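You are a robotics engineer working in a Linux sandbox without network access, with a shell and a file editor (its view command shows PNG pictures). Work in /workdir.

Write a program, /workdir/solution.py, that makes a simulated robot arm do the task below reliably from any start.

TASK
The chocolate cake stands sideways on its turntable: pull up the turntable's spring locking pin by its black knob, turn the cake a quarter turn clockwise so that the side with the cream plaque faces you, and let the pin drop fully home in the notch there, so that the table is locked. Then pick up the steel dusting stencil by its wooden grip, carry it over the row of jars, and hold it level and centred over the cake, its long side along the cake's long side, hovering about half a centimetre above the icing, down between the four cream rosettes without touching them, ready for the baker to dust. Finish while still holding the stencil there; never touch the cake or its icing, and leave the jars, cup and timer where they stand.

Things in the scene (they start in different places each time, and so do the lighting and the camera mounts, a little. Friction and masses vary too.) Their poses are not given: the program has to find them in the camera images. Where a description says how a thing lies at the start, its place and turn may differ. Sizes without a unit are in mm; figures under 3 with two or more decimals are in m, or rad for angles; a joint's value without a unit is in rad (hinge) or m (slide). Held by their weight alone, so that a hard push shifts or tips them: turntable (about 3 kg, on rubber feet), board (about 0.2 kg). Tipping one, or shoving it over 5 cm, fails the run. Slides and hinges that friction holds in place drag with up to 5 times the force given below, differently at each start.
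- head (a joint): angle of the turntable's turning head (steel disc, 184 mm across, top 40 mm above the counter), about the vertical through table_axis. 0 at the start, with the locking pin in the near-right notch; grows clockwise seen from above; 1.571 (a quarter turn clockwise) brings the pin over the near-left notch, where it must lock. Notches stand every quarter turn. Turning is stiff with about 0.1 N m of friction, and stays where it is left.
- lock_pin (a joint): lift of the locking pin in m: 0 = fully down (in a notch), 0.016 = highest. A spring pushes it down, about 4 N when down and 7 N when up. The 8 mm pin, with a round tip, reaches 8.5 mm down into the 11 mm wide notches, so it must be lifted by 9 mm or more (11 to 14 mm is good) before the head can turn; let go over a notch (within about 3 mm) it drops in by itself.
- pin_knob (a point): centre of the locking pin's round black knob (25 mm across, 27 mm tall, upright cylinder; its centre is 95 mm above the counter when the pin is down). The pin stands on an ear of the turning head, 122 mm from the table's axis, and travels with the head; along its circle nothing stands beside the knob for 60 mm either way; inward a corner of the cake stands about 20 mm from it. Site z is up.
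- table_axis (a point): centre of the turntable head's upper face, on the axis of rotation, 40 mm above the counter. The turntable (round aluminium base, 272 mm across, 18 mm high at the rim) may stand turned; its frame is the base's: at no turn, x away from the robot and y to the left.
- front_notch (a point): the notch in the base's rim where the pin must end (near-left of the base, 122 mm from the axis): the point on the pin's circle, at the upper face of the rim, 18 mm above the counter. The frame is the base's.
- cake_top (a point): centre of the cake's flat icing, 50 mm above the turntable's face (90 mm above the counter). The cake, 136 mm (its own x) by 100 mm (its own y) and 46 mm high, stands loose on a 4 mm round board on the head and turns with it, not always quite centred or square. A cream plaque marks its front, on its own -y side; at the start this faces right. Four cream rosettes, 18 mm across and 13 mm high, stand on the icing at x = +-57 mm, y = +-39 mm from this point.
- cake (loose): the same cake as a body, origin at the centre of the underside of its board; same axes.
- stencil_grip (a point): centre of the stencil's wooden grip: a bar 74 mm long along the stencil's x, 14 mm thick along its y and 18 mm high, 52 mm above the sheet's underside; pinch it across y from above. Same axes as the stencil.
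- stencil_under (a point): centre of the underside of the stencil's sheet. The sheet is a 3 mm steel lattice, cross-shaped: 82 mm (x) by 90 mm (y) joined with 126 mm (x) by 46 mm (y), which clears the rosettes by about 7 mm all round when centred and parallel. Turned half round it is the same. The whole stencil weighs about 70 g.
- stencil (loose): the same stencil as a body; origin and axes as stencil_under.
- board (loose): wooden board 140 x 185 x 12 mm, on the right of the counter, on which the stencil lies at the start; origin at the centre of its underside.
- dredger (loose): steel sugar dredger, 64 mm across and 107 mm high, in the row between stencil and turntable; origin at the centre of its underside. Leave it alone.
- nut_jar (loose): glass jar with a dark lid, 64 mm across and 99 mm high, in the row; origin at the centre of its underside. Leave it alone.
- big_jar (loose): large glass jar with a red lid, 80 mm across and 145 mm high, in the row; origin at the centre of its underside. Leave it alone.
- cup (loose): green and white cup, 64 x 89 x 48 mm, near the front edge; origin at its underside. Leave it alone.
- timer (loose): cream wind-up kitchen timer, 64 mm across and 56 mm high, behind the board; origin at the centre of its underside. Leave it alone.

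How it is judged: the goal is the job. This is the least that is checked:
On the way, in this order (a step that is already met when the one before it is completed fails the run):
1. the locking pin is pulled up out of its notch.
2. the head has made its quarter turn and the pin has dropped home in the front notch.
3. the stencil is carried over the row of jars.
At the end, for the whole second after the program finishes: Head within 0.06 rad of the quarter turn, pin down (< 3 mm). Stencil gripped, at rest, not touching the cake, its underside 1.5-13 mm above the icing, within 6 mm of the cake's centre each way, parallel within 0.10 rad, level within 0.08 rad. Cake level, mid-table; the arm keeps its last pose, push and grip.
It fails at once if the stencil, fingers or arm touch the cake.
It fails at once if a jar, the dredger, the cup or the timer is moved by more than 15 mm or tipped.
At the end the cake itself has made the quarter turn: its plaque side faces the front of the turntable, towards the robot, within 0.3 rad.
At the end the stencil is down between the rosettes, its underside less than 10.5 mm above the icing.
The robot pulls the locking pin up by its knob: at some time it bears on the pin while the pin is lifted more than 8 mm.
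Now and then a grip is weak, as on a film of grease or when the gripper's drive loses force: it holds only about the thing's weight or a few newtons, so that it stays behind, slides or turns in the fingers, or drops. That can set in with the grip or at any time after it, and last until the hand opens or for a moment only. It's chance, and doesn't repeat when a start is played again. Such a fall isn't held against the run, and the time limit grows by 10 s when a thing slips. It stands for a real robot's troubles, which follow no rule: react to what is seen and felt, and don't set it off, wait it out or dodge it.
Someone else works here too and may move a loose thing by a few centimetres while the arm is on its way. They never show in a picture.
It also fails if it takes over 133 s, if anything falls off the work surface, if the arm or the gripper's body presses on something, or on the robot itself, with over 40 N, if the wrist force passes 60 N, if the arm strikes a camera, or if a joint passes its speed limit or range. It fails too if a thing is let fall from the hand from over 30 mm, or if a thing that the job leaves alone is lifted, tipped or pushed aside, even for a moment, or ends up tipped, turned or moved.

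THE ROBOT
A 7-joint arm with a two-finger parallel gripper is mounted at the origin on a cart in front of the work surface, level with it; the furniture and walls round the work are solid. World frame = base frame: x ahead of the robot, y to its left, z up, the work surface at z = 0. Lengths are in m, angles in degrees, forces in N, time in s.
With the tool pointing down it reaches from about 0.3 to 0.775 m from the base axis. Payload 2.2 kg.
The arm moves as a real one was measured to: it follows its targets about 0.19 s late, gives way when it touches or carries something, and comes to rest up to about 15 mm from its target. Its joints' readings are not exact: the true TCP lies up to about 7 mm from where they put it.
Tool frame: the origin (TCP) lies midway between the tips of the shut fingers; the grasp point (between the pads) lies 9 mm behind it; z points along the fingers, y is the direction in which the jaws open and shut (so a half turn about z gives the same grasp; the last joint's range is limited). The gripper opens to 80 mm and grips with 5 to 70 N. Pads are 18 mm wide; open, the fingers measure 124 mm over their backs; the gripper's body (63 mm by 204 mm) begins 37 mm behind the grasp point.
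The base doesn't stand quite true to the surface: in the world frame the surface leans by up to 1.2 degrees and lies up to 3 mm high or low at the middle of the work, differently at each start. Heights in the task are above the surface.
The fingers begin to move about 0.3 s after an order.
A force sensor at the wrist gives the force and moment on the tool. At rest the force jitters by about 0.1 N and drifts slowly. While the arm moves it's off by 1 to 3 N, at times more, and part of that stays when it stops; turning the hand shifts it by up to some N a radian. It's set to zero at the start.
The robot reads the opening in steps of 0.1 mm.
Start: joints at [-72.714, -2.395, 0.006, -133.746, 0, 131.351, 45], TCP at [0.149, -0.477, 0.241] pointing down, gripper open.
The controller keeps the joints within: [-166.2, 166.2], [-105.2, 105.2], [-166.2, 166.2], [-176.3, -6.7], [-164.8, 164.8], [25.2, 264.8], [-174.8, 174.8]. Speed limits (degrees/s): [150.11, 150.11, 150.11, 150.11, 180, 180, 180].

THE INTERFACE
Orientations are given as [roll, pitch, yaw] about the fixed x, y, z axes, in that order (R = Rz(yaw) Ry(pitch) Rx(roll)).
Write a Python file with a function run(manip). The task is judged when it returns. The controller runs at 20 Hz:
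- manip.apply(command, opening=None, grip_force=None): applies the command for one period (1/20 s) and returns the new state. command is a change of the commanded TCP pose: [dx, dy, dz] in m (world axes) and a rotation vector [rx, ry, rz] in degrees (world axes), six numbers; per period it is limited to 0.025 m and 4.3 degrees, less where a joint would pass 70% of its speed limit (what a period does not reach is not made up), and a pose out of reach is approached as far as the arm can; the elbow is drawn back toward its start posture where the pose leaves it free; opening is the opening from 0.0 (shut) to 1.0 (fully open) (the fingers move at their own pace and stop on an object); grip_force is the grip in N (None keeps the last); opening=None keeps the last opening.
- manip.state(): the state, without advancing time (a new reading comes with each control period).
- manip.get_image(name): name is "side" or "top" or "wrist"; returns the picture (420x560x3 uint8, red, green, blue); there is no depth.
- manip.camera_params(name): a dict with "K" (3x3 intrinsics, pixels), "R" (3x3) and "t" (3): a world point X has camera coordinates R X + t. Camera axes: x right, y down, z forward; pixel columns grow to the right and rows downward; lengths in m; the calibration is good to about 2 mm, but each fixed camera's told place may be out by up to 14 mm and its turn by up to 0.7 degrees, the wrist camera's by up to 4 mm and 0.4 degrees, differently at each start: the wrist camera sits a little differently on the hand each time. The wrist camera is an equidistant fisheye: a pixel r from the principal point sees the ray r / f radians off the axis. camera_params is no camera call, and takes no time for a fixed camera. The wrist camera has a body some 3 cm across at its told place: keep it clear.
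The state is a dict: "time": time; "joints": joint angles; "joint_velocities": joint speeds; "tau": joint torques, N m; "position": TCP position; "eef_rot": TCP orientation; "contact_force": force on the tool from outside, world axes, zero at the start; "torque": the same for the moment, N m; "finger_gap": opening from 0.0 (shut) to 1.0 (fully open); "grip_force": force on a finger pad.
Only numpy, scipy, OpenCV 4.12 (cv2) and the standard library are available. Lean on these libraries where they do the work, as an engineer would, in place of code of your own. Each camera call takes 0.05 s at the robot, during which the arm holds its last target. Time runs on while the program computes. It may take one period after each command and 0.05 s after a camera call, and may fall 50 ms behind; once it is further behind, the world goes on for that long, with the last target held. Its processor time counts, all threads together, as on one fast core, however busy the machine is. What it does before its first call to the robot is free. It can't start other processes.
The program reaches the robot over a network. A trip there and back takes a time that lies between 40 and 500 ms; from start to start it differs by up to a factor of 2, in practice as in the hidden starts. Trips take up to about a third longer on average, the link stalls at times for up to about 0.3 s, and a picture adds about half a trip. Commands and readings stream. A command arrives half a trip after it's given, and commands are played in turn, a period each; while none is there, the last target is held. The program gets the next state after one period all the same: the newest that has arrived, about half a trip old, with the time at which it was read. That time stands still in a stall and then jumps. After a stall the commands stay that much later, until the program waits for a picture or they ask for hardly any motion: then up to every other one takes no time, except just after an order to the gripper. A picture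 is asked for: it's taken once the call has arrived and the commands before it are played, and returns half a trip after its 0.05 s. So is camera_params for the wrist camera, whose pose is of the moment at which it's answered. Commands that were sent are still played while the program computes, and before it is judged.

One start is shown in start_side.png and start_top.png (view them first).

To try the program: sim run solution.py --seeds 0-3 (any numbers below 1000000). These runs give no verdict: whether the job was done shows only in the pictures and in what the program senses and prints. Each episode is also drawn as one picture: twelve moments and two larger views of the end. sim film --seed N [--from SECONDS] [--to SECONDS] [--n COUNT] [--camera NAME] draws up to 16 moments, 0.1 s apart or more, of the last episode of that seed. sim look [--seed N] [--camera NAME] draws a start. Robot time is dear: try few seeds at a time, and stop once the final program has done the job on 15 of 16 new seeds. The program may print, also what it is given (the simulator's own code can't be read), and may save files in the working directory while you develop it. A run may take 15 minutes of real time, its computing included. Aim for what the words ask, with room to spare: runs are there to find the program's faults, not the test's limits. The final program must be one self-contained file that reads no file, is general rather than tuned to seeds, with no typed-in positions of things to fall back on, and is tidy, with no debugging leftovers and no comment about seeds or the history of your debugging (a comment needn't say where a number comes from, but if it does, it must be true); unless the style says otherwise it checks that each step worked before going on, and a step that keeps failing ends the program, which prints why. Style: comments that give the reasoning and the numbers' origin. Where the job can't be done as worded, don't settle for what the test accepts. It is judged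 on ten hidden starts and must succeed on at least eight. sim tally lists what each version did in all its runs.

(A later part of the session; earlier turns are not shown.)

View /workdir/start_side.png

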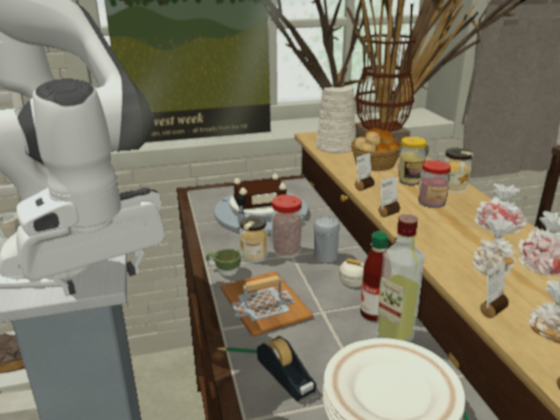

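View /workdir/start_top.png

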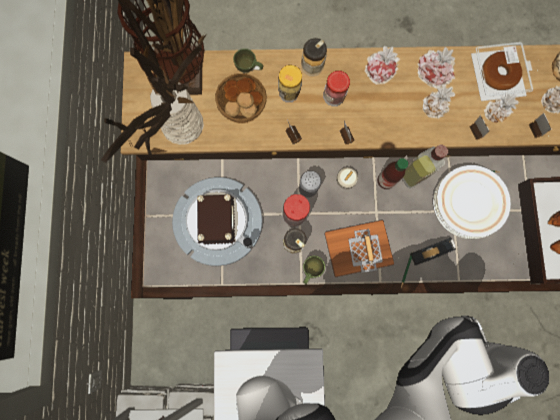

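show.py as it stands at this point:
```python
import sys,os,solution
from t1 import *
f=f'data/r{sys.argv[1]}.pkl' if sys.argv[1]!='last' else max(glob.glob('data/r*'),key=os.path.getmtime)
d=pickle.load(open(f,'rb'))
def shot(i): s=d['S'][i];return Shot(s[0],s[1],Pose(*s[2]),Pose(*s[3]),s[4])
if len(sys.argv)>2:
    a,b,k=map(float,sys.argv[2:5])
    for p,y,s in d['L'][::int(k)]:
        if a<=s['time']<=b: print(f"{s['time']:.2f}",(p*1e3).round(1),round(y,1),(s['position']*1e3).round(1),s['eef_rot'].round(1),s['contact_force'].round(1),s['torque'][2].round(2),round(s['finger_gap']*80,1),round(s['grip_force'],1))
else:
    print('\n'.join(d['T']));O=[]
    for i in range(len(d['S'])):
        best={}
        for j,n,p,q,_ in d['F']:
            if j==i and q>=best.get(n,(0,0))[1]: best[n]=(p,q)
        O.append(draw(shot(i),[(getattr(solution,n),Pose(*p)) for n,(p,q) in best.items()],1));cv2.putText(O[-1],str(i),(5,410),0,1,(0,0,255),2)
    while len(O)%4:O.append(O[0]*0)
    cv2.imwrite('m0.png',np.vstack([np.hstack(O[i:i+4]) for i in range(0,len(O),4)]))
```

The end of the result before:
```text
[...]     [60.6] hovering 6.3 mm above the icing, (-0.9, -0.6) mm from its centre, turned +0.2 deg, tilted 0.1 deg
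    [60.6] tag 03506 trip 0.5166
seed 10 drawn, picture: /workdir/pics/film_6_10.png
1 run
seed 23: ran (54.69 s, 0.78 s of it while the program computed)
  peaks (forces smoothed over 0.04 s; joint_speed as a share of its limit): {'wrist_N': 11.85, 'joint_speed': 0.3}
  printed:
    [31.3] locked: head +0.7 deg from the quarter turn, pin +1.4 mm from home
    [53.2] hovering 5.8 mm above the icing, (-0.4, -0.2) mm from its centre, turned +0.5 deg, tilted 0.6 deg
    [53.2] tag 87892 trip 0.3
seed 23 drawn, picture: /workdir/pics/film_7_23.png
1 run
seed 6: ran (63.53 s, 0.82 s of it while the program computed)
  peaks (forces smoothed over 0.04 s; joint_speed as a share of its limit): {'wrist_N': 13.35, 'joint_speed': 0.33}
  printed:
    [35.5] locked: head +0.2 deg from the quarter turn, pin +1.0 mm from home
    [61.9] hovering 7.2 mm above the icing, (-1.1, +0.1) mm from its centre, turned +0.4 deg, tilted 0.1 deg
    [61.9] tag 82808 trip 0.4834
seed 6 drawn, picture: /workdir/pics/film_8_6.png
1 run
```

```bash
cd /workdir; sed -i '2a np.set_printoptions(suppress=True)' show.py; for t in 03506 87892 82808 22000; do echo == $t; python3 show.py $t | grep -v -E 'knob_edges.*q=0\.[012]|rim_edges.*q=0\.[89]|LOOK' | cut -c1-120; cp m0.png m_$t.png; done;  python3 show.py 22000 11 32 7; python3 show.py 82808 14 28 8
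```

View /workdir/m_22000.png

View /workdir/pics/film_5_13.png

```text
== 03506
[6.2] #0 cake_edges [550.3 210.   91.5] [23.8   0.21 -0.2 ] q=0.98 d=[0.3 0.  1.5] -0.20
[6.2] #0 knob_edges [497.4 101.9  97.2] [23.8   0.21 -0.19] q=1.00 d=[ 2.1 -1.5 -0. ] -0.00
[6.2] #0 knob_edges [497.4 101.9  97.2] [23.8   0.21 -0.19] q=1.00 d=[-7.7  2.7  0. ] -0.00
[8.7] #1 cake_edges [549.8 210.5  92.3] [23.93  0.26 -0.2 ] q=0.95 d=[-0.5  0.4  0.8] 0.14
[8.7] #1 knob_edges [497.9 104.   97.8] [23.93  0.26 -0.16] q=0.73 d=[ 2.9  0.3 -0. ] 0.00
[8.7] #1 knob_edges [497.9 104.   97.8] [23.93  0.26 -0.16] q=0.73 d=[-6.9  4.6  0. ] 0.00
[27.5] #2 cake_edges [546.6 218.6  93.6] [-62.24  -0.22  -0.53] q=0.88 d=[ 1.6  2.6 -4. ] 1.19
[29.5] #3 cake_edges [546.8 218.8  93.4] [-66.19  -0.09  -0.44] q=0.89 d=[ 0.1 -0.1  0.2] 0.00
[36.3] #4 cake_edges [548.7 217.2  92.9] [-66.96   0.31   0.23] q=0.97 d=[ 0.4 -0.7  1.4] 1.28
[36.3] #4 knob_edges [441.5 271.4  98.7] [-66.96   0.24   0.22] q=1.00 d=[-1.7 -2.1 -0. ] -0.00
[36.3] #4 knob_edges [441.6 271.4  98.7] [-66.96   0.24   0.22] q=0.98 d=[2.7 7.5 0. ] -0.00
[36.3] #4 knob_edges [441.3 271.5  98.1] [-66.96   0.31   0.23] q=0.98 d=[-0.   0.  -0.8] -0.00
[36.3] locked: head +0.8 deg from the quarter turn, pin -0.8 mm from home
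[40.3] #5 stencil_edges [ 586.1 -233.7   12.2] [43.15  1.15 -0.97] q=1.00 d=[-0.9 -0.7  0.2] -0.86
[43.2] #6 stencil_edges [ 586.8 -232.    13.1] [43.33  0.96 -0.87] q=0.92 d=[ 0.8 -0.3  0.9] -0.67
[45.9] #7 stencil_edges [ 587.2 -231.4   13.1] [43.36  0.98 -0.8 ] q=0.88 d=[0.3 0.6 0. ] -0.64
[49.9] #8 stencil_edges [ 594.8 -232.4   29.7] [43.56 -0.89 -1.09] q=0.86 d=[-2.5  2.6 -0.1] 0.18
[55.7] #9 stencil_edges [548.8 216.7 142. ] [112.29   2.67  -1.02] q=0.62 d=[-0.1  0.   0.3] -0.10
[55.7] #9 cake_edges [548.6 210.3  92.9] [-66.6    0.3    0.23] q=0.86 d=[-0.1 -6.9  0.1] 0.36
[58.4] #10 stencil_edges [550.5 210.8 114.8] [ 1.1336e+02 -2.2000e-01  1.1000e-01] q=0.66 d=[ 0.1  0.  -0.7] 0.07
[58.4] #10 cake_edges [548.  211.6  93.3] [-66.74   0.32   0.24] q=0.86 d=[-0.5  1.3  0.3] -0.14
[60.6] #11 stencil_edges [548.6 211.1  99.7] [113.26   0.27   0.28] q=0.75 d=[-0.  -0.  -0.1] -0.05
[60.6] #11 cake_edges [547.7 211.8  93.4] [-66.99   0.3    0.24] q=0.82 d=[-0.4  0.2  0.1] -0.24
[60.6] hovering 6.3 mm above the icing, (-0.9, -0.6) mm from its centre, turned +0.2 deg, tilted 0.1 deg
[60.6] tag 03506 trip 0.5166
== 87892
[5.0] #0 cake_edges [499.9 136.6  95.1] [ 3.24 -0.57 -1.88] q=0.99 d=[ 0.9 -0.4  5.1] -0.74
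[5.0] #0 knob_edges [405.3  63.6 101.6] [ 3.24 -0.59 -1.88] q=0.36 d=[ 1.6  4.4 -0.1] 0.00
[5.0] #0 knob_edges [413.8  53.6 102.1] [ 3.24 -0.59 -1.88] q=0.41 d=[ 3.2  2.5 -0. ] 0.00
[5.0] #0 knob_edges [423.5  38.5 102.6] [ 3.24 -0.59 -1.88] q=0.98 d=[ 5.2 -5.2  0.2] -0.00
[5.0] #0 knob_edges [423.5  38.6 102.6] [ 3.24 -0.59 -1.88] q=0.98 d=[-3.   1.6 -0.1] -0.00
[7.1] #1 cake_edges [499.6 137.9  95. ] [ 3.18 -0.62 -1.84] q=0.96 d=[-0.3  1.2 -0.1] -0.05
[7.1] #1 knob_edges [424.4  40.3 102.2] [ 3.18 -0.66 -1.82] q=0.73 d=[-1.6  2.1 -0.1] 0.00
[23.9] #2 cake_edges [500.7 137.3  97.8] [-83.82  -0.27  -1.85] q=0.83 d=[ 3.1  1.8 -0.8] 2.18
[25.5] #3 cake_edges [500.7 137.2  97.7] [-86.66  -0.28  -1.88] q=0.86 d=[0.  0.1 0. ] 0.03
[31.3] #4 cake_edges [500.7 135.   96.1] [-87.44  -0.54  -1.37] q=0.97 d=[-0.8  0.8  1. ] 0.56
[31.3] #4 knob_edges [402.6 213.2  98.4] [-87.44  -0.57  -1.33] q=0.98 d=[-5.6 -5.8  0.1] 0.00
[31.3] #4 knob_edges [402.6 213.2  98.4] [-87.44  -0.57  -1.33] q=0.98 d=[ 1.3  2.3 -0. ] 0.00
[31.3] #4 knob_edges [403.2 212.7  99.8] [-87.44  -0.54  -1.37] q=0.95 d=[-0.   0.   1.4] 0.00
[31.3] locked: head +0.7 deg from the quarter turn, pin +1.4 mm from home
[34.9] #5 stencil_edges [ 464.3 -271.2   23. ] [167.64   0.48  -1.65] q=0.99 d=[ 1.8 -0.2 11. ] -0.37
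[37.4] #6 stencil_edges [ 466.5 -268.    23.3] [ 1.6779e+02  2.0000e-02 -1.5300e+00] q=0.90 d=[ 0.2 -0.8  0.3] -0.21
[39.8] #7 stencil_edges [ 466.9 -267.4   23.4] [ 1.6781e+02  8.0000e-02 -1.5900e+00] q=0.85 d=[0.4 0.5 0.1] -0.19
[43.2] #8 stencil_edges [ 475.4 -273.    39.7] [-12.05  -1.48  -2.45] q=0.88 d=[-0.1 -0.5 -0.3] -0.30
[48.9] #9 stencil_edges [499.7 136.7 145.5] [92.4   0.81 -0.64] q=0.75 d=[ 0.   0.1 -0.3] 0.02
[48.9] #9 cake_edges [503.5 133.9  95.2] [-86.91  -0.57  -1.38] q=0.84 d=[ 2.8 -1.1 -0.9] 0.53
[51.3] #10 stencil_edges [502.5 135.4 117.4] [ 9.32e+01  2.00e-02 -1.18e+00] q=0.72 d=[-0.  -0.1 -0.1] 0.02
[51.3] #10 cake_edges [502.9 135.   95.4] [-87.19  -0.58  -1.37] q=0.70 d=[-0.6  1.1  0.3] -0.28
[53.2] #11 stencil_edges [502.6 135.3 102.1] [ 9.312e+01 -3.000e-02 -1.330e+00] q=0.83 d=[-0.1  0.   0.1] -0.06
[53.2] #11 cake_edges [502.4 135.6  96.3] [-87.39  -0.64  -1.41] q=0.87 d=[-0.5  0.6  0.8] -0.20
[53.2] hovering 5.8 mm above the icing, (-0.4, -0.2) mm from its centre, turned +0.5 deg, tilted 0.6 deg
[53.2] tag 87892 trip 0.3
== 82808
[6.2] #0 cake_edges [570.5 223.   95.4] [10.05  0.09 -0.88] q=0.95 d=[0.5 0.  5.4] 2.04
[6.2] #0 knob_edges [500.8 119.  102.4] [10.05  0.12 -0.87] q=0.84 d=[ 4.  -3.4  0. ] 0.00
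[6.2] #0 knob_edges [500.8 118.9 102.4] [10.05  0.12 -0.87] q=0.84 d=[-4.9  2.3 -0. ] -0.00
[8.7] #1 cake_edges [570.  224.3  96.9] [10.12  0.1  -0.83] q=0.97 d=[-0.5  1.3  1.5] 0.07
[8.7] #1 knob_edges [480.3 134.  103.4] [10.12  0.19 -0.79] q=0.32 d=[ 0.5 -3.   0. ] 0.00
[8.7] #1 knob_edges [501.5 121.2 103.5] [10.12  0.19 -0.79] q=0.70 d=[ 5.4 -2.1  0. ] -0.00
[8.7] #1 knob_edges [501.5 121.2 103.5] [10.12  0.19 -0.79] q=0.70 d=[-3.6  3.6 -0. ] -0.00
[27.1] #2 cake_edges [566.5 220.2 101.3] [-77.21  -0.68  -1.32] q=0.88 d=[ 1.8  1.9 -1.5] 1.21
[29.0] #3 cake_edges [566.4 220.5 100.6] [-79.8   -0.68  -1.4 ] q=0.88 d=[ 0.2  0.4 -0.5] 0.16
[35.5] #4 cake_edges [566.8 218.4  96.5] [-80.17   0.64  -0.27] q=0.93 d=[-0.4 -0.   1.1] 0.82
[35.5] #4 knob_edges [462.6 289.  102.8] [-80.17   0.63  -0.2 ] q=0.98 d=[-3.9 -3.8  0.1] -0.00
[35.5] #4 knob_edges [462.6 289.  102.8] [-80.17   0.63  -0.2 ] q=0.98 d=[ 1.8  5.1 -0. ] -0.00
[35.5] #4 knob_edges [463.  288.6 103.7] [-80.17   0.64  -0.27] q=0.98 d=[0. 0. 1.] -0.00
[35.5] locked: head +0.2 deg from the quarter turn, pin +1.0 mm from home
[39.8] #5 stencil_edges [ 476.8 -279.8   20.1] [11.14  0.74 -1.11] q=1.00 d=[1.3 0.2 8.1] -0.88
[42.6] #6 stencil_edges [ 478.7 -277.    20.5] [11.3   1.11 -0.78] q=0.91 d=[-0.1  0.8  0.4] -0.72
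[45.4] #7 stencil_edges [ 479.  -276.7   20.7] [11.33  1.07 -0.85] q=0.86 d=[0.3 0.3 0.2] -0.69
[49.4] #8 stencil_edges [ 487.7 -282.1   36.8] [11.73 -0.89 -1.51] q=0.87 d=[ 0.  -0.2 -0.3] -0.00
[55.3] #9 stencil_edges [567.2 217.7 144.8] [99.24  1.59 -1.11] q=0.68 d=[-0.   0.1  0.1] -0.01
[55.3] #9 cake_edges [569.3 218.7  95.9] [-80.04   0.66  -0.28] q=0.65 d=[ 2.5  0.2 -0.5] 0.13
[58.0] #10 stencil_edges [570.3 216.9 118.6] [99.93  1.74 -1.7 ] q=0.71 d=[-0.  -0.2  0.1] 0.02
[58.0] #10 cake_edges [568.7 219.9  96.4] [-80.04   0.67  -0.26] q=0.73 d=[-0.6  1.2  0.4] 0.00
[59.7] #11 stencil_edges [570.8 219.4 115.7] [99.95  1.3  -0.87] q=0.72 d=[-0. -0. -0.] -0.02
[59.7] #11 cake_edges [568.6 220.2  96.6] [-80.08   0.66  -0.25] q=0.68 d=[-0.2  0.2  0.3] -0.04
[61.9] #12 stencil_edges [568.2 219.5 104. ] [99.96  0.58 -0.18] q=0.79 d=[ 0.  0. -0.] 0.01
[61.9] #12 cake_edges [568.1 220.5  96.8] [-80.42   0.61  -0.23] q=0.69 d=[-0.5  0.4  0.1] -0.34
[61.9] hovering 7.2 mm above the icing, (-1.1, +0.1) mm from its centre, turned +0.4 deg, tilted 0.1 deg
[61.9] tag 82808 trip 0.4834
== 22000
[6.0] #0 cake_edges [539.7 233.4  93.8] [ 3.35 -0.12 -0.55] q=0.99 d=[0.7 0.4 3.8] 1.35
[6.0] #0 knob_edges [464.9 144.9  99.7] [ 3.35 -0.23 -0.59] q=0.36 d=[ 1.9  4.4 -0. ] -0.00
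[6.0] #0 knob_edges [472.3 131.8  99.8] [ 3.35 -0.23 -0.59] q=0.95 d=[ 1.  -2.1  0. ] -0.00
[6.0] #0 knob_edges [472.5 131.9  99.8] [ 3.35 -0.23 -0.59] q=0.89 d=[-7.6  4.  -0.1] -0.00
[8.6] #1 cake_edges [538.5 236.4  95.3] [ 3.55 -0.2  -0.49] q=0.93 d=[-1.2  2.9  1.5] 0.20
[8.6] #1 knob_edges [455.9 143.9 100.6] [ 3.55 -0.24 -0.43] q=0.34 d=[-5.7  0.8 -0. ] 0.00
[8.6] #1 knob_edges [472.1 136.3 100.7] [ 3.55 -0.24 -0.43] q=0.68 d=[ 2.1 -0.1  0. ] -0.00
[8.6] #1 knob_edges [476.  136.7 100.8] [ 3.55 -0.24 -0.43] q=0.30 d=[-2.7  6.2 -0.1] 0.00
[26.6] #2 cake_edges [542.9 237.3  96.9] [-83.71  -0.66  -1.1 ] q=0.87 d=[ 1.8  3.1 -4. ] 2.01
[28.4] #3 cake_edges [543.1 237.   96.8] [-86.71  -0.6   -1.04] q=0.86 d=[-0.  -0.1  0.2] -0.05
[35.2] #4 cake_edges [542.7 233.5  94.2] [-87.38   0.22   0.16] q=0.98 d=[ 0.8 -0.4  0.4] 1.10
[35.2] #4 knob_edges [460.4 314.2 100.2] [-87.38   0.22   0.19] q=0.30 d=[ 2.6 -4.2 -0. ] 0.00
[35.2] #4 knob_edges [455.8 311.2 100.2] [-87.38   0.22   0.19] q=0.30 d=[ 5.5  0.3 -0. ] -0.00
[35.2] #4 knob_edges [442.  302.4 100.2] [-87.38   0.22   0.19] q=0.95 d=[-1.5 -0.4  0. ] -0.00
[35.2] #4 knob_edges [442.6 301.8 100.2] [-87.38   0.22   0.19] q=0.75 d=[5.2 7.8 0. ] 0.00
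[35.2] #4 knob_edges [441.9 302.3 100.2] [-87.38   0.22   0.16] q=0.95 d=[0.  0.  0.2] -0.00
[35.2] locked: head +0.7 deg from the quarter turn, pin +0.2 mm from home
[39.1] #5 stencil_edges [ 560.1 -223.2   15.4] [11.49  1.77 -1.69] q=1.00 d=[0.1 0.3 3.4] -0.56
[42.0] #6 stencil_edges [ 560.  -220.8   15.8] [11.74  0.67 -1.27] q=0.93 d=[-0.1  0.4  0.4] -0.28
[44.4] #7 stencil_edges [ 560.1 -220.    15.6] [11.66  0.16 -0.56] q=0.86 d=[ 0.1  0.9 -0.2] -0.34
[48.1] #8 stencil_edges [ 570.6 -226.    32.5] [12.14 -1.46 -1.51] q=0.86 d=[ 1.  -2.2  0.2] 0.23
[53.7] #9 stencil_edges [542.8 232.9 143.7] [91.97  2.66 -1.05] q=0.57 d=[-0.   0.2  0.8] 0.03
[53.7] #9 cake_edges [546.9 236.4  94.4] [-87.1    0.2    0.16] q=0.91 d=[4.2 2.9 0.2] 0.28
[56.2] #10 stencil_edges [547.1 233.  116.2] [92.89 -0.69  0.18] q=0.65 d=[ 0.  -0.  -0.8] 0.02
[56.2] #10 cake_edges [546.1 237.6  95. ] [-87.08   0.2    0.18] q=0.81 d=[-0.8  1.2  0.6] 0.01
[57.8] #11 stencil_edges [545.8 235.4 115.6] [92.88 -0.37  0.39] q=0.65 d=[-0.   0.   0.1] -0.03
[57.8] #11 cake_edges [546.  237.7  95.1] [-87.13   0.19   0.19] q=0.85 d=[-0.1  0.1  0.2] -0.05
[59.4] #12 stencil_edges [545.  236.3 114.9] [92.87 -0.12  0.24] q=0.67 d=[-0.   0.   0.1] -0.01
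[59.4] #12 cake_edges [546.  237.7  95.2] [-87.17   0.17   0.2 ] q=0.85 d=[-0. -0.  0.] -0.04
[61.4] #13 stencil_edges [542.5 235.8 101. ] [ 9.287e+01  5.600e-01 -2.000e-02] q=0.74 d=[-0.  -0.1 -0.2] 0.03
[61.4] #13 cake_edges [545.6 237.8  95.4] [-87.39   0.15   0.22] q=0.87 d=[-0.4  0.1  0.3] -0.22
[63.0] #14 stencil_edges [544.  236.8 101.7] [92.74  0.28  0.22] q=0.74 d=[-0.  0. -0.] -0.00
[63.0] #14 cake_edges [545.5 237.9  95.6] [-87.44   0.14   0.23] q=0.88 d=[-0.   0.1  0.2] -0.05
[63.0] hovering 6.1 mm above the icing, (-1.0, +1.6) mm from its centre, turned +0.2 deg, tilted 0.1 deg
[63.0] tag 22000 trip 0.4166
11.29 [472.  137.3  97.2] 84.0 [473.3 134.8 119. ] [-179.6    0.2   85.1] [1.1 0.7 0.6] 0.02 50.0 0.0
11.63 [472.  137.3  97.2] 84.0 [473.8 135.9 104.1] [-179.8    0.1   84.8] [ 0.6 -0.3 -0.6] 0.03 50.0 0.0
11.99 [472.  137.3  97.2] 84.0 [473.4 135.8  99.5] [-179.8    0.1   84.7] [ 1.1 -0.2 -0.1] 0.03 50.0 0.0
12.34 [472.  137.3  97.2] 84.0 [473.5 135.7  99.4] [-179.8    0.2   84.8] [ 1.  -0.  -0.1] 0.03 50.0 0.0
12.69 [472.  137.3  97.2] 84.0 [473.5 135.6  99.4] [-179.8    0.2   84.8] [ 0.9 -0.1  0.3] 0.03 50.0 0.0
13.04 [472.  137.3  97.2] 84.0 [473.5 135.6  99.4] [-179.8    0.3   84.8] [0.5 0.2 0.3] 0.02 48.4 0.0
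13.38 [472.  137.3  97.2] 84.0 [469.7 135.3  98.9] [-179.7    0.4   84.9] [-0.   0.4  0.3] -0.0 23.4 45.0
13.74 [472.  137.3  97.2] 84.0 [469.7 135.3  98.8] [-179.7    0.4   84.9] [0.1 0.4 0.8] -0.01 23.4 45.0
14.09 [472.  137.3  98.9] 84.0 [469.7 135.3  98.8] [-179.7    0.5   84.9] [-0.6  0.4  0.7] -0.03 23.4 45.0
14.43 [472.  137.3 108. ] 84.0 [469.7 135.3  98.8] [-179.7    0.5   84.9] [-0.1  0.4  1.1] -0.03 23.4 45.0
14.79 [472.  137.3 109.7] 84.0 [469.8 135.3  98.9] [-179.7    0.5   84.9] [-1.   0.   0.2] -0.03 23.4 45.0
15.12 [472.  137.3 109.7] 84.0 [469.8 135.4  99. ] [-179.7    0.5   85. ] [-0.7  0.5 -3. ] -0.04 23.4 45.0
15.49 [472.  137.3 109.7] 84.0 [469.8 135.4  99. ] [-179.7    0.6   85. ] [-1.   0.5 -2.9] -0.05 23.4 45.0
15.84 [472.  137.3 112.5] 84.0 [469.8 135.3  99. ] [-179.7    0.6   85. ] [-1.   0.5 -3.1] -0.04 23.4 45.0
16.19 [472.  137.3 121.3] 84.0 [469.8 135.4  99. ] [-179.7    0.6   84.9] [-0.7  0.5 -3.3] -0.03 23.4 45.0
16.54 [472.  137.3 122. ] 84.0 [470.  135.4  99.5] [-179.8    0.6   84.9] [-2.   0.2 -6.2] -0.02 23.4 45.0
16.89 [472.  137.3 122. ] 84.0 [470.1 135.3 104.6] [-179.8    0.6   84.9] [-2.3  0.  -5.3] -0.02 23.4 45.0
17.24 [472.  137.3 122. ] 84.0 [470.1 135.3 105.6] [-179.8    0.6   84.9] [-2.3 -0.3 -5.3] -0.01 23.4 45.0
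17.59 [472.  137.3 124.9] 84.0 [470.1 135.3 105.6] [-179.8    0.6   84.9] [-2.  -0.  -5.5] -0.0 23.4 45.0
17.94 [472.  137.3 127.8] 84.0 [470.1 135.3 105.6] [-179.8    0.6   84.9] [-2.  -0.1 -5.9] -0.01 23.4 45.0
18.28 [472.  137.3 127.8] 84.0 [470.1 135.3 108.6] [-179.8    0.6   84.9] [-2.1 -0.  -6.2] -0.01 23.4 45.0
18.63 [472.  137.3 127.8] 84.0 [470.1 135.3 109.9] [-179.8    0.6   84.9] [-2.   0.1 -6.8] -0.01 23.4 45.0
18.99 [472.  137.3 128.3] 84.0 [470.1 135.3 109.9] [-179.8    0.6   84.9] [-2.   0.2 -6.9] 0.0 23.4 45.0
19.34 [472.  137.3 129.2] 84.0 [470.1 135.3 109.9] [-179.8    0.6   84.9] [-2.2  0.1 -6.9] -0.0 23.4 45.0
19.69 [472.  137.3 129.2] 84.0 [470.1 135.3 110.3] [-179.8    0.6   84.9] [-1.9 -0.2 -6.8] -0.01 23.4 45.0
20.04 [472.  137.3 129.2] 84.0 [470.1 135.2 110.6] [-179.8    0.6   84.9] [-2.1  0.1 -6.9] -0.0 23.4 45.0
20.38 [471.6 137.6 129.2] 83.7 [470.1 135.2 110.6] [-179.8    0.6   84.9] [-1.8  0.2 -6.9] -0.0 23.4 45.0
20.73 [467.5 140.7 129. ] 81.3 [470.1 135.2 110.6] [-179.8    0.6   84.9] [-1.8 -0.  -6.8] 0.0 23.4 45.0
21.09 [460.1 147.1 128.5] 76.6 [470.1 135.3 110.6] [-179.8    0.6   84.4] [-1.5 -1.5 -6.8] 0.23 23.4 45.0
21.44 [450.7 156.9 127.9] 70.1 [467.4 137.4 110.4] [-179.7    0.7   82.2] [-0.7 -2.3 -6.9] 0.51 23.4 45.0
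21.79 [440.8 170.2 127.1] 62.2 [458.7 144.6 110.4] [-179.6    0.9   76.9] [-1.1 -2.7 -6.8] 0.46 23.4 45.0
22.14 [432.  186.7 126.3] 53.3 [454.  149.1 111. ] [-179.6    1.    73.7] [-0.7 -2.3 -6.8] 0.56 23.4 45.0
22.48 [425.6 205.6 125.4] 43.7 [444.7 159.9 110.2] [-179.5    1.3   67.2] [-1.2 -1.6 -6.1] 0.42 23.4 45.0
22.83 [422.3 225.8 124.8] 34.0 [434.4 175.3 110. ] [-179.6    1.5   58.6] [-1.2 -2.  -6.5] 0.4 23.4 45.0
23.07 [422.5 245.8 124.6] 24.5 [428.6 187.2 109.7] [-179.8    1.6   52.4] [-1.2 -0.8 -7.6] 0.38 23.4 45.0
23.54 [425.7 264.2 124.5] 15.5 [420.4 213.5 112.4] [179.6   1.2  39.2] [ 1.2 -0.8 -6.8] 0.43 23.4 45.1
23.89 [430.9 280.  124.4] 7.6 [418.5 233.5 115.9] [179.4   0.4  29.7] [ 0.3 -0.7 -7.8] 0.47 23.4 45.2
24.24 [436.7 292.3 124.3] 1.1 [419.9 253.1 114.7] [179.4  -0.1  20.5] [ 0.5 -0.3 -7.1] 0.42 23.4 45.2
24.59 [441.7 300.7 124.2] -3.5 [423.9 270.2 113.9] [179.5  -0.5  12.2] [-0.9 -0.7 -8.3] 0.4 23.4 45.2
24.93 [444.6 304.8 124.2] -6.0 [428.8 283.5 113.8] [179.4  -0.6   5.6] [-0.4  0.8 -6.5] 0.39 23.4 45.2
25.29 [444.9 305.3 124.2] -6.2 [434.1 294.2 113.5] [179.4  -0.7  -0. ] [-0.8  0.4 -6.7] 0.36 23.4 45.2
25.64 [444.9 305.3 124.2] -6.2 [437.8 300.2 113.2] [179.3  -0.8  -3.3] [-1.5 -0.7 -7.2] 0.33 23.4 45.2
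26.88 [447.1 308.2 124.1] -7.9 [439.  302.  112.9] [179.3  -0.8  -4.4] [-2.1  0.7 -6.8] 0.33 23.4 45.2
27.23 [448.7 310.2 123.9] -9.2 [439.1 302.1 112.9] [179.3  -0.8  -4.5] [-2.   0.6 -6.9] 0.36 23.4 45.2
27.57 [448.7 310.2 123.9] -9.2 [441.8 305.9 113.3] [179.4  -0.8  -6.6] [-1.9 -0.5 -6.9] 0.33 23.4 45.2
28.59 [448.7 310.2 122.2] -9.2 [442.6 307.1 112.6] [179.3  -0.8  -7.3] [-2.2  0.7 -6.4] 0.33 23.4 45.2
28.95 [448.7 310.2 113.5] -9.2 [442.6 307.1 112.6] [179.3  -0.8  -7.3] [-2.4  0.7 -6.5] 0.32 23.4 45.2
29.30 [448.7 310.2 102.7] -9.2 [442.5 307.  110.5] [179.2  -0.7  -7.3] [-1.8  1.1 -6.8] 0.33 23.4 45.3
29.65 [448.7 310.2  95.7] -9.2 [442.4 307.1 104.3] [178.9  -0.3  -7.3] [-1.7  1.5 -5.1] 0.32 23.4 45.4
29.99 [448.7 310.2  95.2] -9.2 [442.7 307.6 100.6] [178.8  -0.2  -7.5] [-3.   0.7  0.2] 0.25 23.4 45.5
30.35 [448.7 310.2  95.2] -9.2 [442.9 307.8 100.5] [178.8  -0.3  -7.6] [-3.3  0.3  1.4] 0.23 23.4 45.4
30.70 [448.7 310.2  95.2] -9.2 [444.9 307.1  99. ] [178.7  -0.3  -8.1] [ 0.3 -0.3  0.2] 0.01 43.9 0.0
31.05 [448.7 310.2  95.2] -9.2 [445.4 307.4  98.3] [178.7  -0.3  -8.2] [ 0.4 -0.1  0.2] -0.01 50.0 0.0
31.40 [448.7 310.2  95.2] -9.2 [445.4 307.4  98.3] [178.7  -0.3  -8.2] [ 0.5 -0.1 -0.1] -0.0 50.0 0.0
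31.74 [448.7 310.2 128.7] -9.2 [445.4 307.4  98.3] [178.7  -0.3  -8.2] [ 0.4 -0.1  0.2] 0.0 50.0 0.0
14.21 [501.7 121.3  99.9] 63.2 [499.9 121.9 101.9] [180.    0.7  63. ] [-1.4  0.8  0.7] -0.09 23.3 45.0
14.62 [501.7 121.3 108.3] 63.2 [499.9 121.9 101.9] [180.    0.7  63. ] [-1.8  0.6  1. ] -0.09 23.3 45.0
15.02 [501.7 121.3 112.4] 63.2 [499.9 121.9 101.9] [180.    0.7  63. ] [-1.8  0.7  1.5] -0.07 23.3 45.0
15.39 [501.7 121.3 112.4] 63.2 [500.  121.9 102. ] [180.    0.7  62.9] [-1.5  0.6 -2.7] -0.05 23.3 45.0
15.81 [501.7 121.3 112.4] 63.2 [500. 122. 102.] [180.    0.7  62.9] [-1.7  0.5 -2.6] -0.04 23.3 45.0
16.21 [501.7 121.3 115.2] 63.2 [500. 122. 102.] [180.    0.7  62.9] [-1.4  0.7 -2.7] -0.06 23.3 45.0
16.61 [501.7 121.3 124.5] 63.2 [500.  122.  102.1] [180.    0.7  62.9] [-1.5  0.3 -2.8] -0.05 23.3 45.0
17.01 [501.7 121.3 124.7] 63.2 [500.2 122.  102.8] [179.9   0.6  62.9] [-3.8 -0.5 -5.3] -0.05 23.3 45.0
17.40 [501.7 121.3 124.7] 63.2 [500.7 121.7 108. ] [179.8   0.6  63. ] [-3.3  0.5 -5.5] 0.03 23.3 45.0
17.82 [501.7 121.3 124.7] 63.2 [500.8 121.6 108.3] [179.8   0.6  63.1] [-3.2  0.3 -5.4] 0.04 23.3 45.0
18.21 [501.7 121.3 130.6] 63.2 [500.8 121.6 108.3] [179.8   0.6  63.1] [-3.   0.1 -5.5] 0.03 23.3 45.0
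18.61 [501.7 121.3 130.8] 63.2 [500.9 121.6 108.8] [179.8   0.6  63.1] [-2.7  0.3 -5.6] 0.03 23.3 45.0
19.02 [501.7 121.3 130.8] 63.2 [501.  121.5 113. ] [179.8   0.6  63.1] [-2.5 -0.1 -6.7] 0.04 23.3 45.0
19.40 [501.7 121.3 130.8] 63.2 [501.  121.5 113. ] [179.8   0.6  63.1] [-2.6  0.2 -6.6] 0.04 23.3 45.0
19.82 [501.7 121.3 132.1] 63.2 [501.  121.5 113. ] [179.8   0.6  63.1] [-2.5  0.1 -6.7] 0.05 23.3 45.0
20.21 [501.7 121.3 132.1] 63.2 [501.  121.5 113.1] [179.8   0.6  63.1] [-2.3  0.2 -6.3] 0.05 23.3 45.0
20.60 [501.7 121.3 132.1] 63.2 [501.  121.5 113.6] [179.8   0.6  63.1] [-2.6 -0.1 -6.4] 0.03 23.3 45.0
21.01 [500.9 121.8 132. ] 62.7 [501.  121.5 113.6] [179.8   0.6  63.1] [-2.6 -0.1 -6.7] 0.04 23.3 45.0
21.41 [495.  125.8 131.7] 59.4 [501.  121.5 113.6] [179.8   0.6  63.1] [-2.5 -0.1 -6.7] 0.04 23.3 45.0
21.80 [485.  133.9 131.2] 53.3 [501.  121.5 113.7] [179.8   0.6  63. ] [-2.1 -0.5 -6.6] 0.13 23.3 45.0
22.21 [472.9 146.5 130.4] 45.0 [495.6 125.1 113.5] [179.9   0.7  59.7] [-1.8 -0.8 -6.2] 0.22 23.3 45.0
22.61 [461.1 163.5 129.4] 35.2 [484.2 134.2 113.8] [180.    1.1  53. ] [-1.3 -1.1 -6.6] 0.19 23.3 45.0
23.01 [451.6 184.1 128.2] 24.4 [471.1 148.  113.8] [179.9   1.5  44.1] [-1.4 -0.2 -6.5] 0.15 23.3 45.0
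23.41 [446.1 206.9 127.4] 13.3 [458.9 166.3 113.6] [179.7   1.7  33.8] [-1.9 -1.2 -6.9] 0.1 23.3 45.0
23.82 [445.1 229.8 127.1] 2.4 [449.3 188.4 113.5] [179.3   1.5  22.5] [-0.7 -0.2 -6.3] 0.09 23.3 45.1
24.19 [448.  250.6 126.8] -7.5 [444.5 209.7 115.8] [179.1   0.6  12.1] [ 1.5  0.1 -7. ] 0.17 23.3 45.2
24.61 [453.3 267.7 126.6] -16.0 [443.8 232.6 119.1] [179.3  -0.3   1.1] [ 2.1  1.5 -7.2] 0.25 23.3 45.1
25.01 [458.9 280.1 126.4] -22.5 [446.9 252.7 117.2] [179.5  -0.9  -8.4] [-0.2  0.2 -7.7] 0.23 23.3 45.1
25.42 [462.8 286.9 126.3] -26.2 [451.9 268.9 116.6] [179.5  -1.1 -16.5] [ 0.4  0.4 -7.2] 0.24 23.3 45.1
25.81 [463.6 288.1 126.2] -26.9 [456.8 279.7 116.1] [179.5  -1.1 -22.1] [ 0.1  1.  -7. ] 0.23 23.3 45.1
26.21 [463.6 288.1 126.2] -26.9 [459.8 285.3 115.6] [179.5  -1.2 -25.1] [-0.5  1.1 -7.2] 0.2 23.3 45.1
27.42 [465.9 291.7 126. ] -28.9 [460.2 286.  115.5] [179.4  -1.2 -25.5] [-0.9  1.2 -6.7] 0.23 23.3 45.1
27.82 [466.8 293.  125.9] -29.6 [460.3 286.2 115.6] [179.5  -1.2 -25.7] [-1.3  1.3 -6.8] 0.25 23.3 45.1
```

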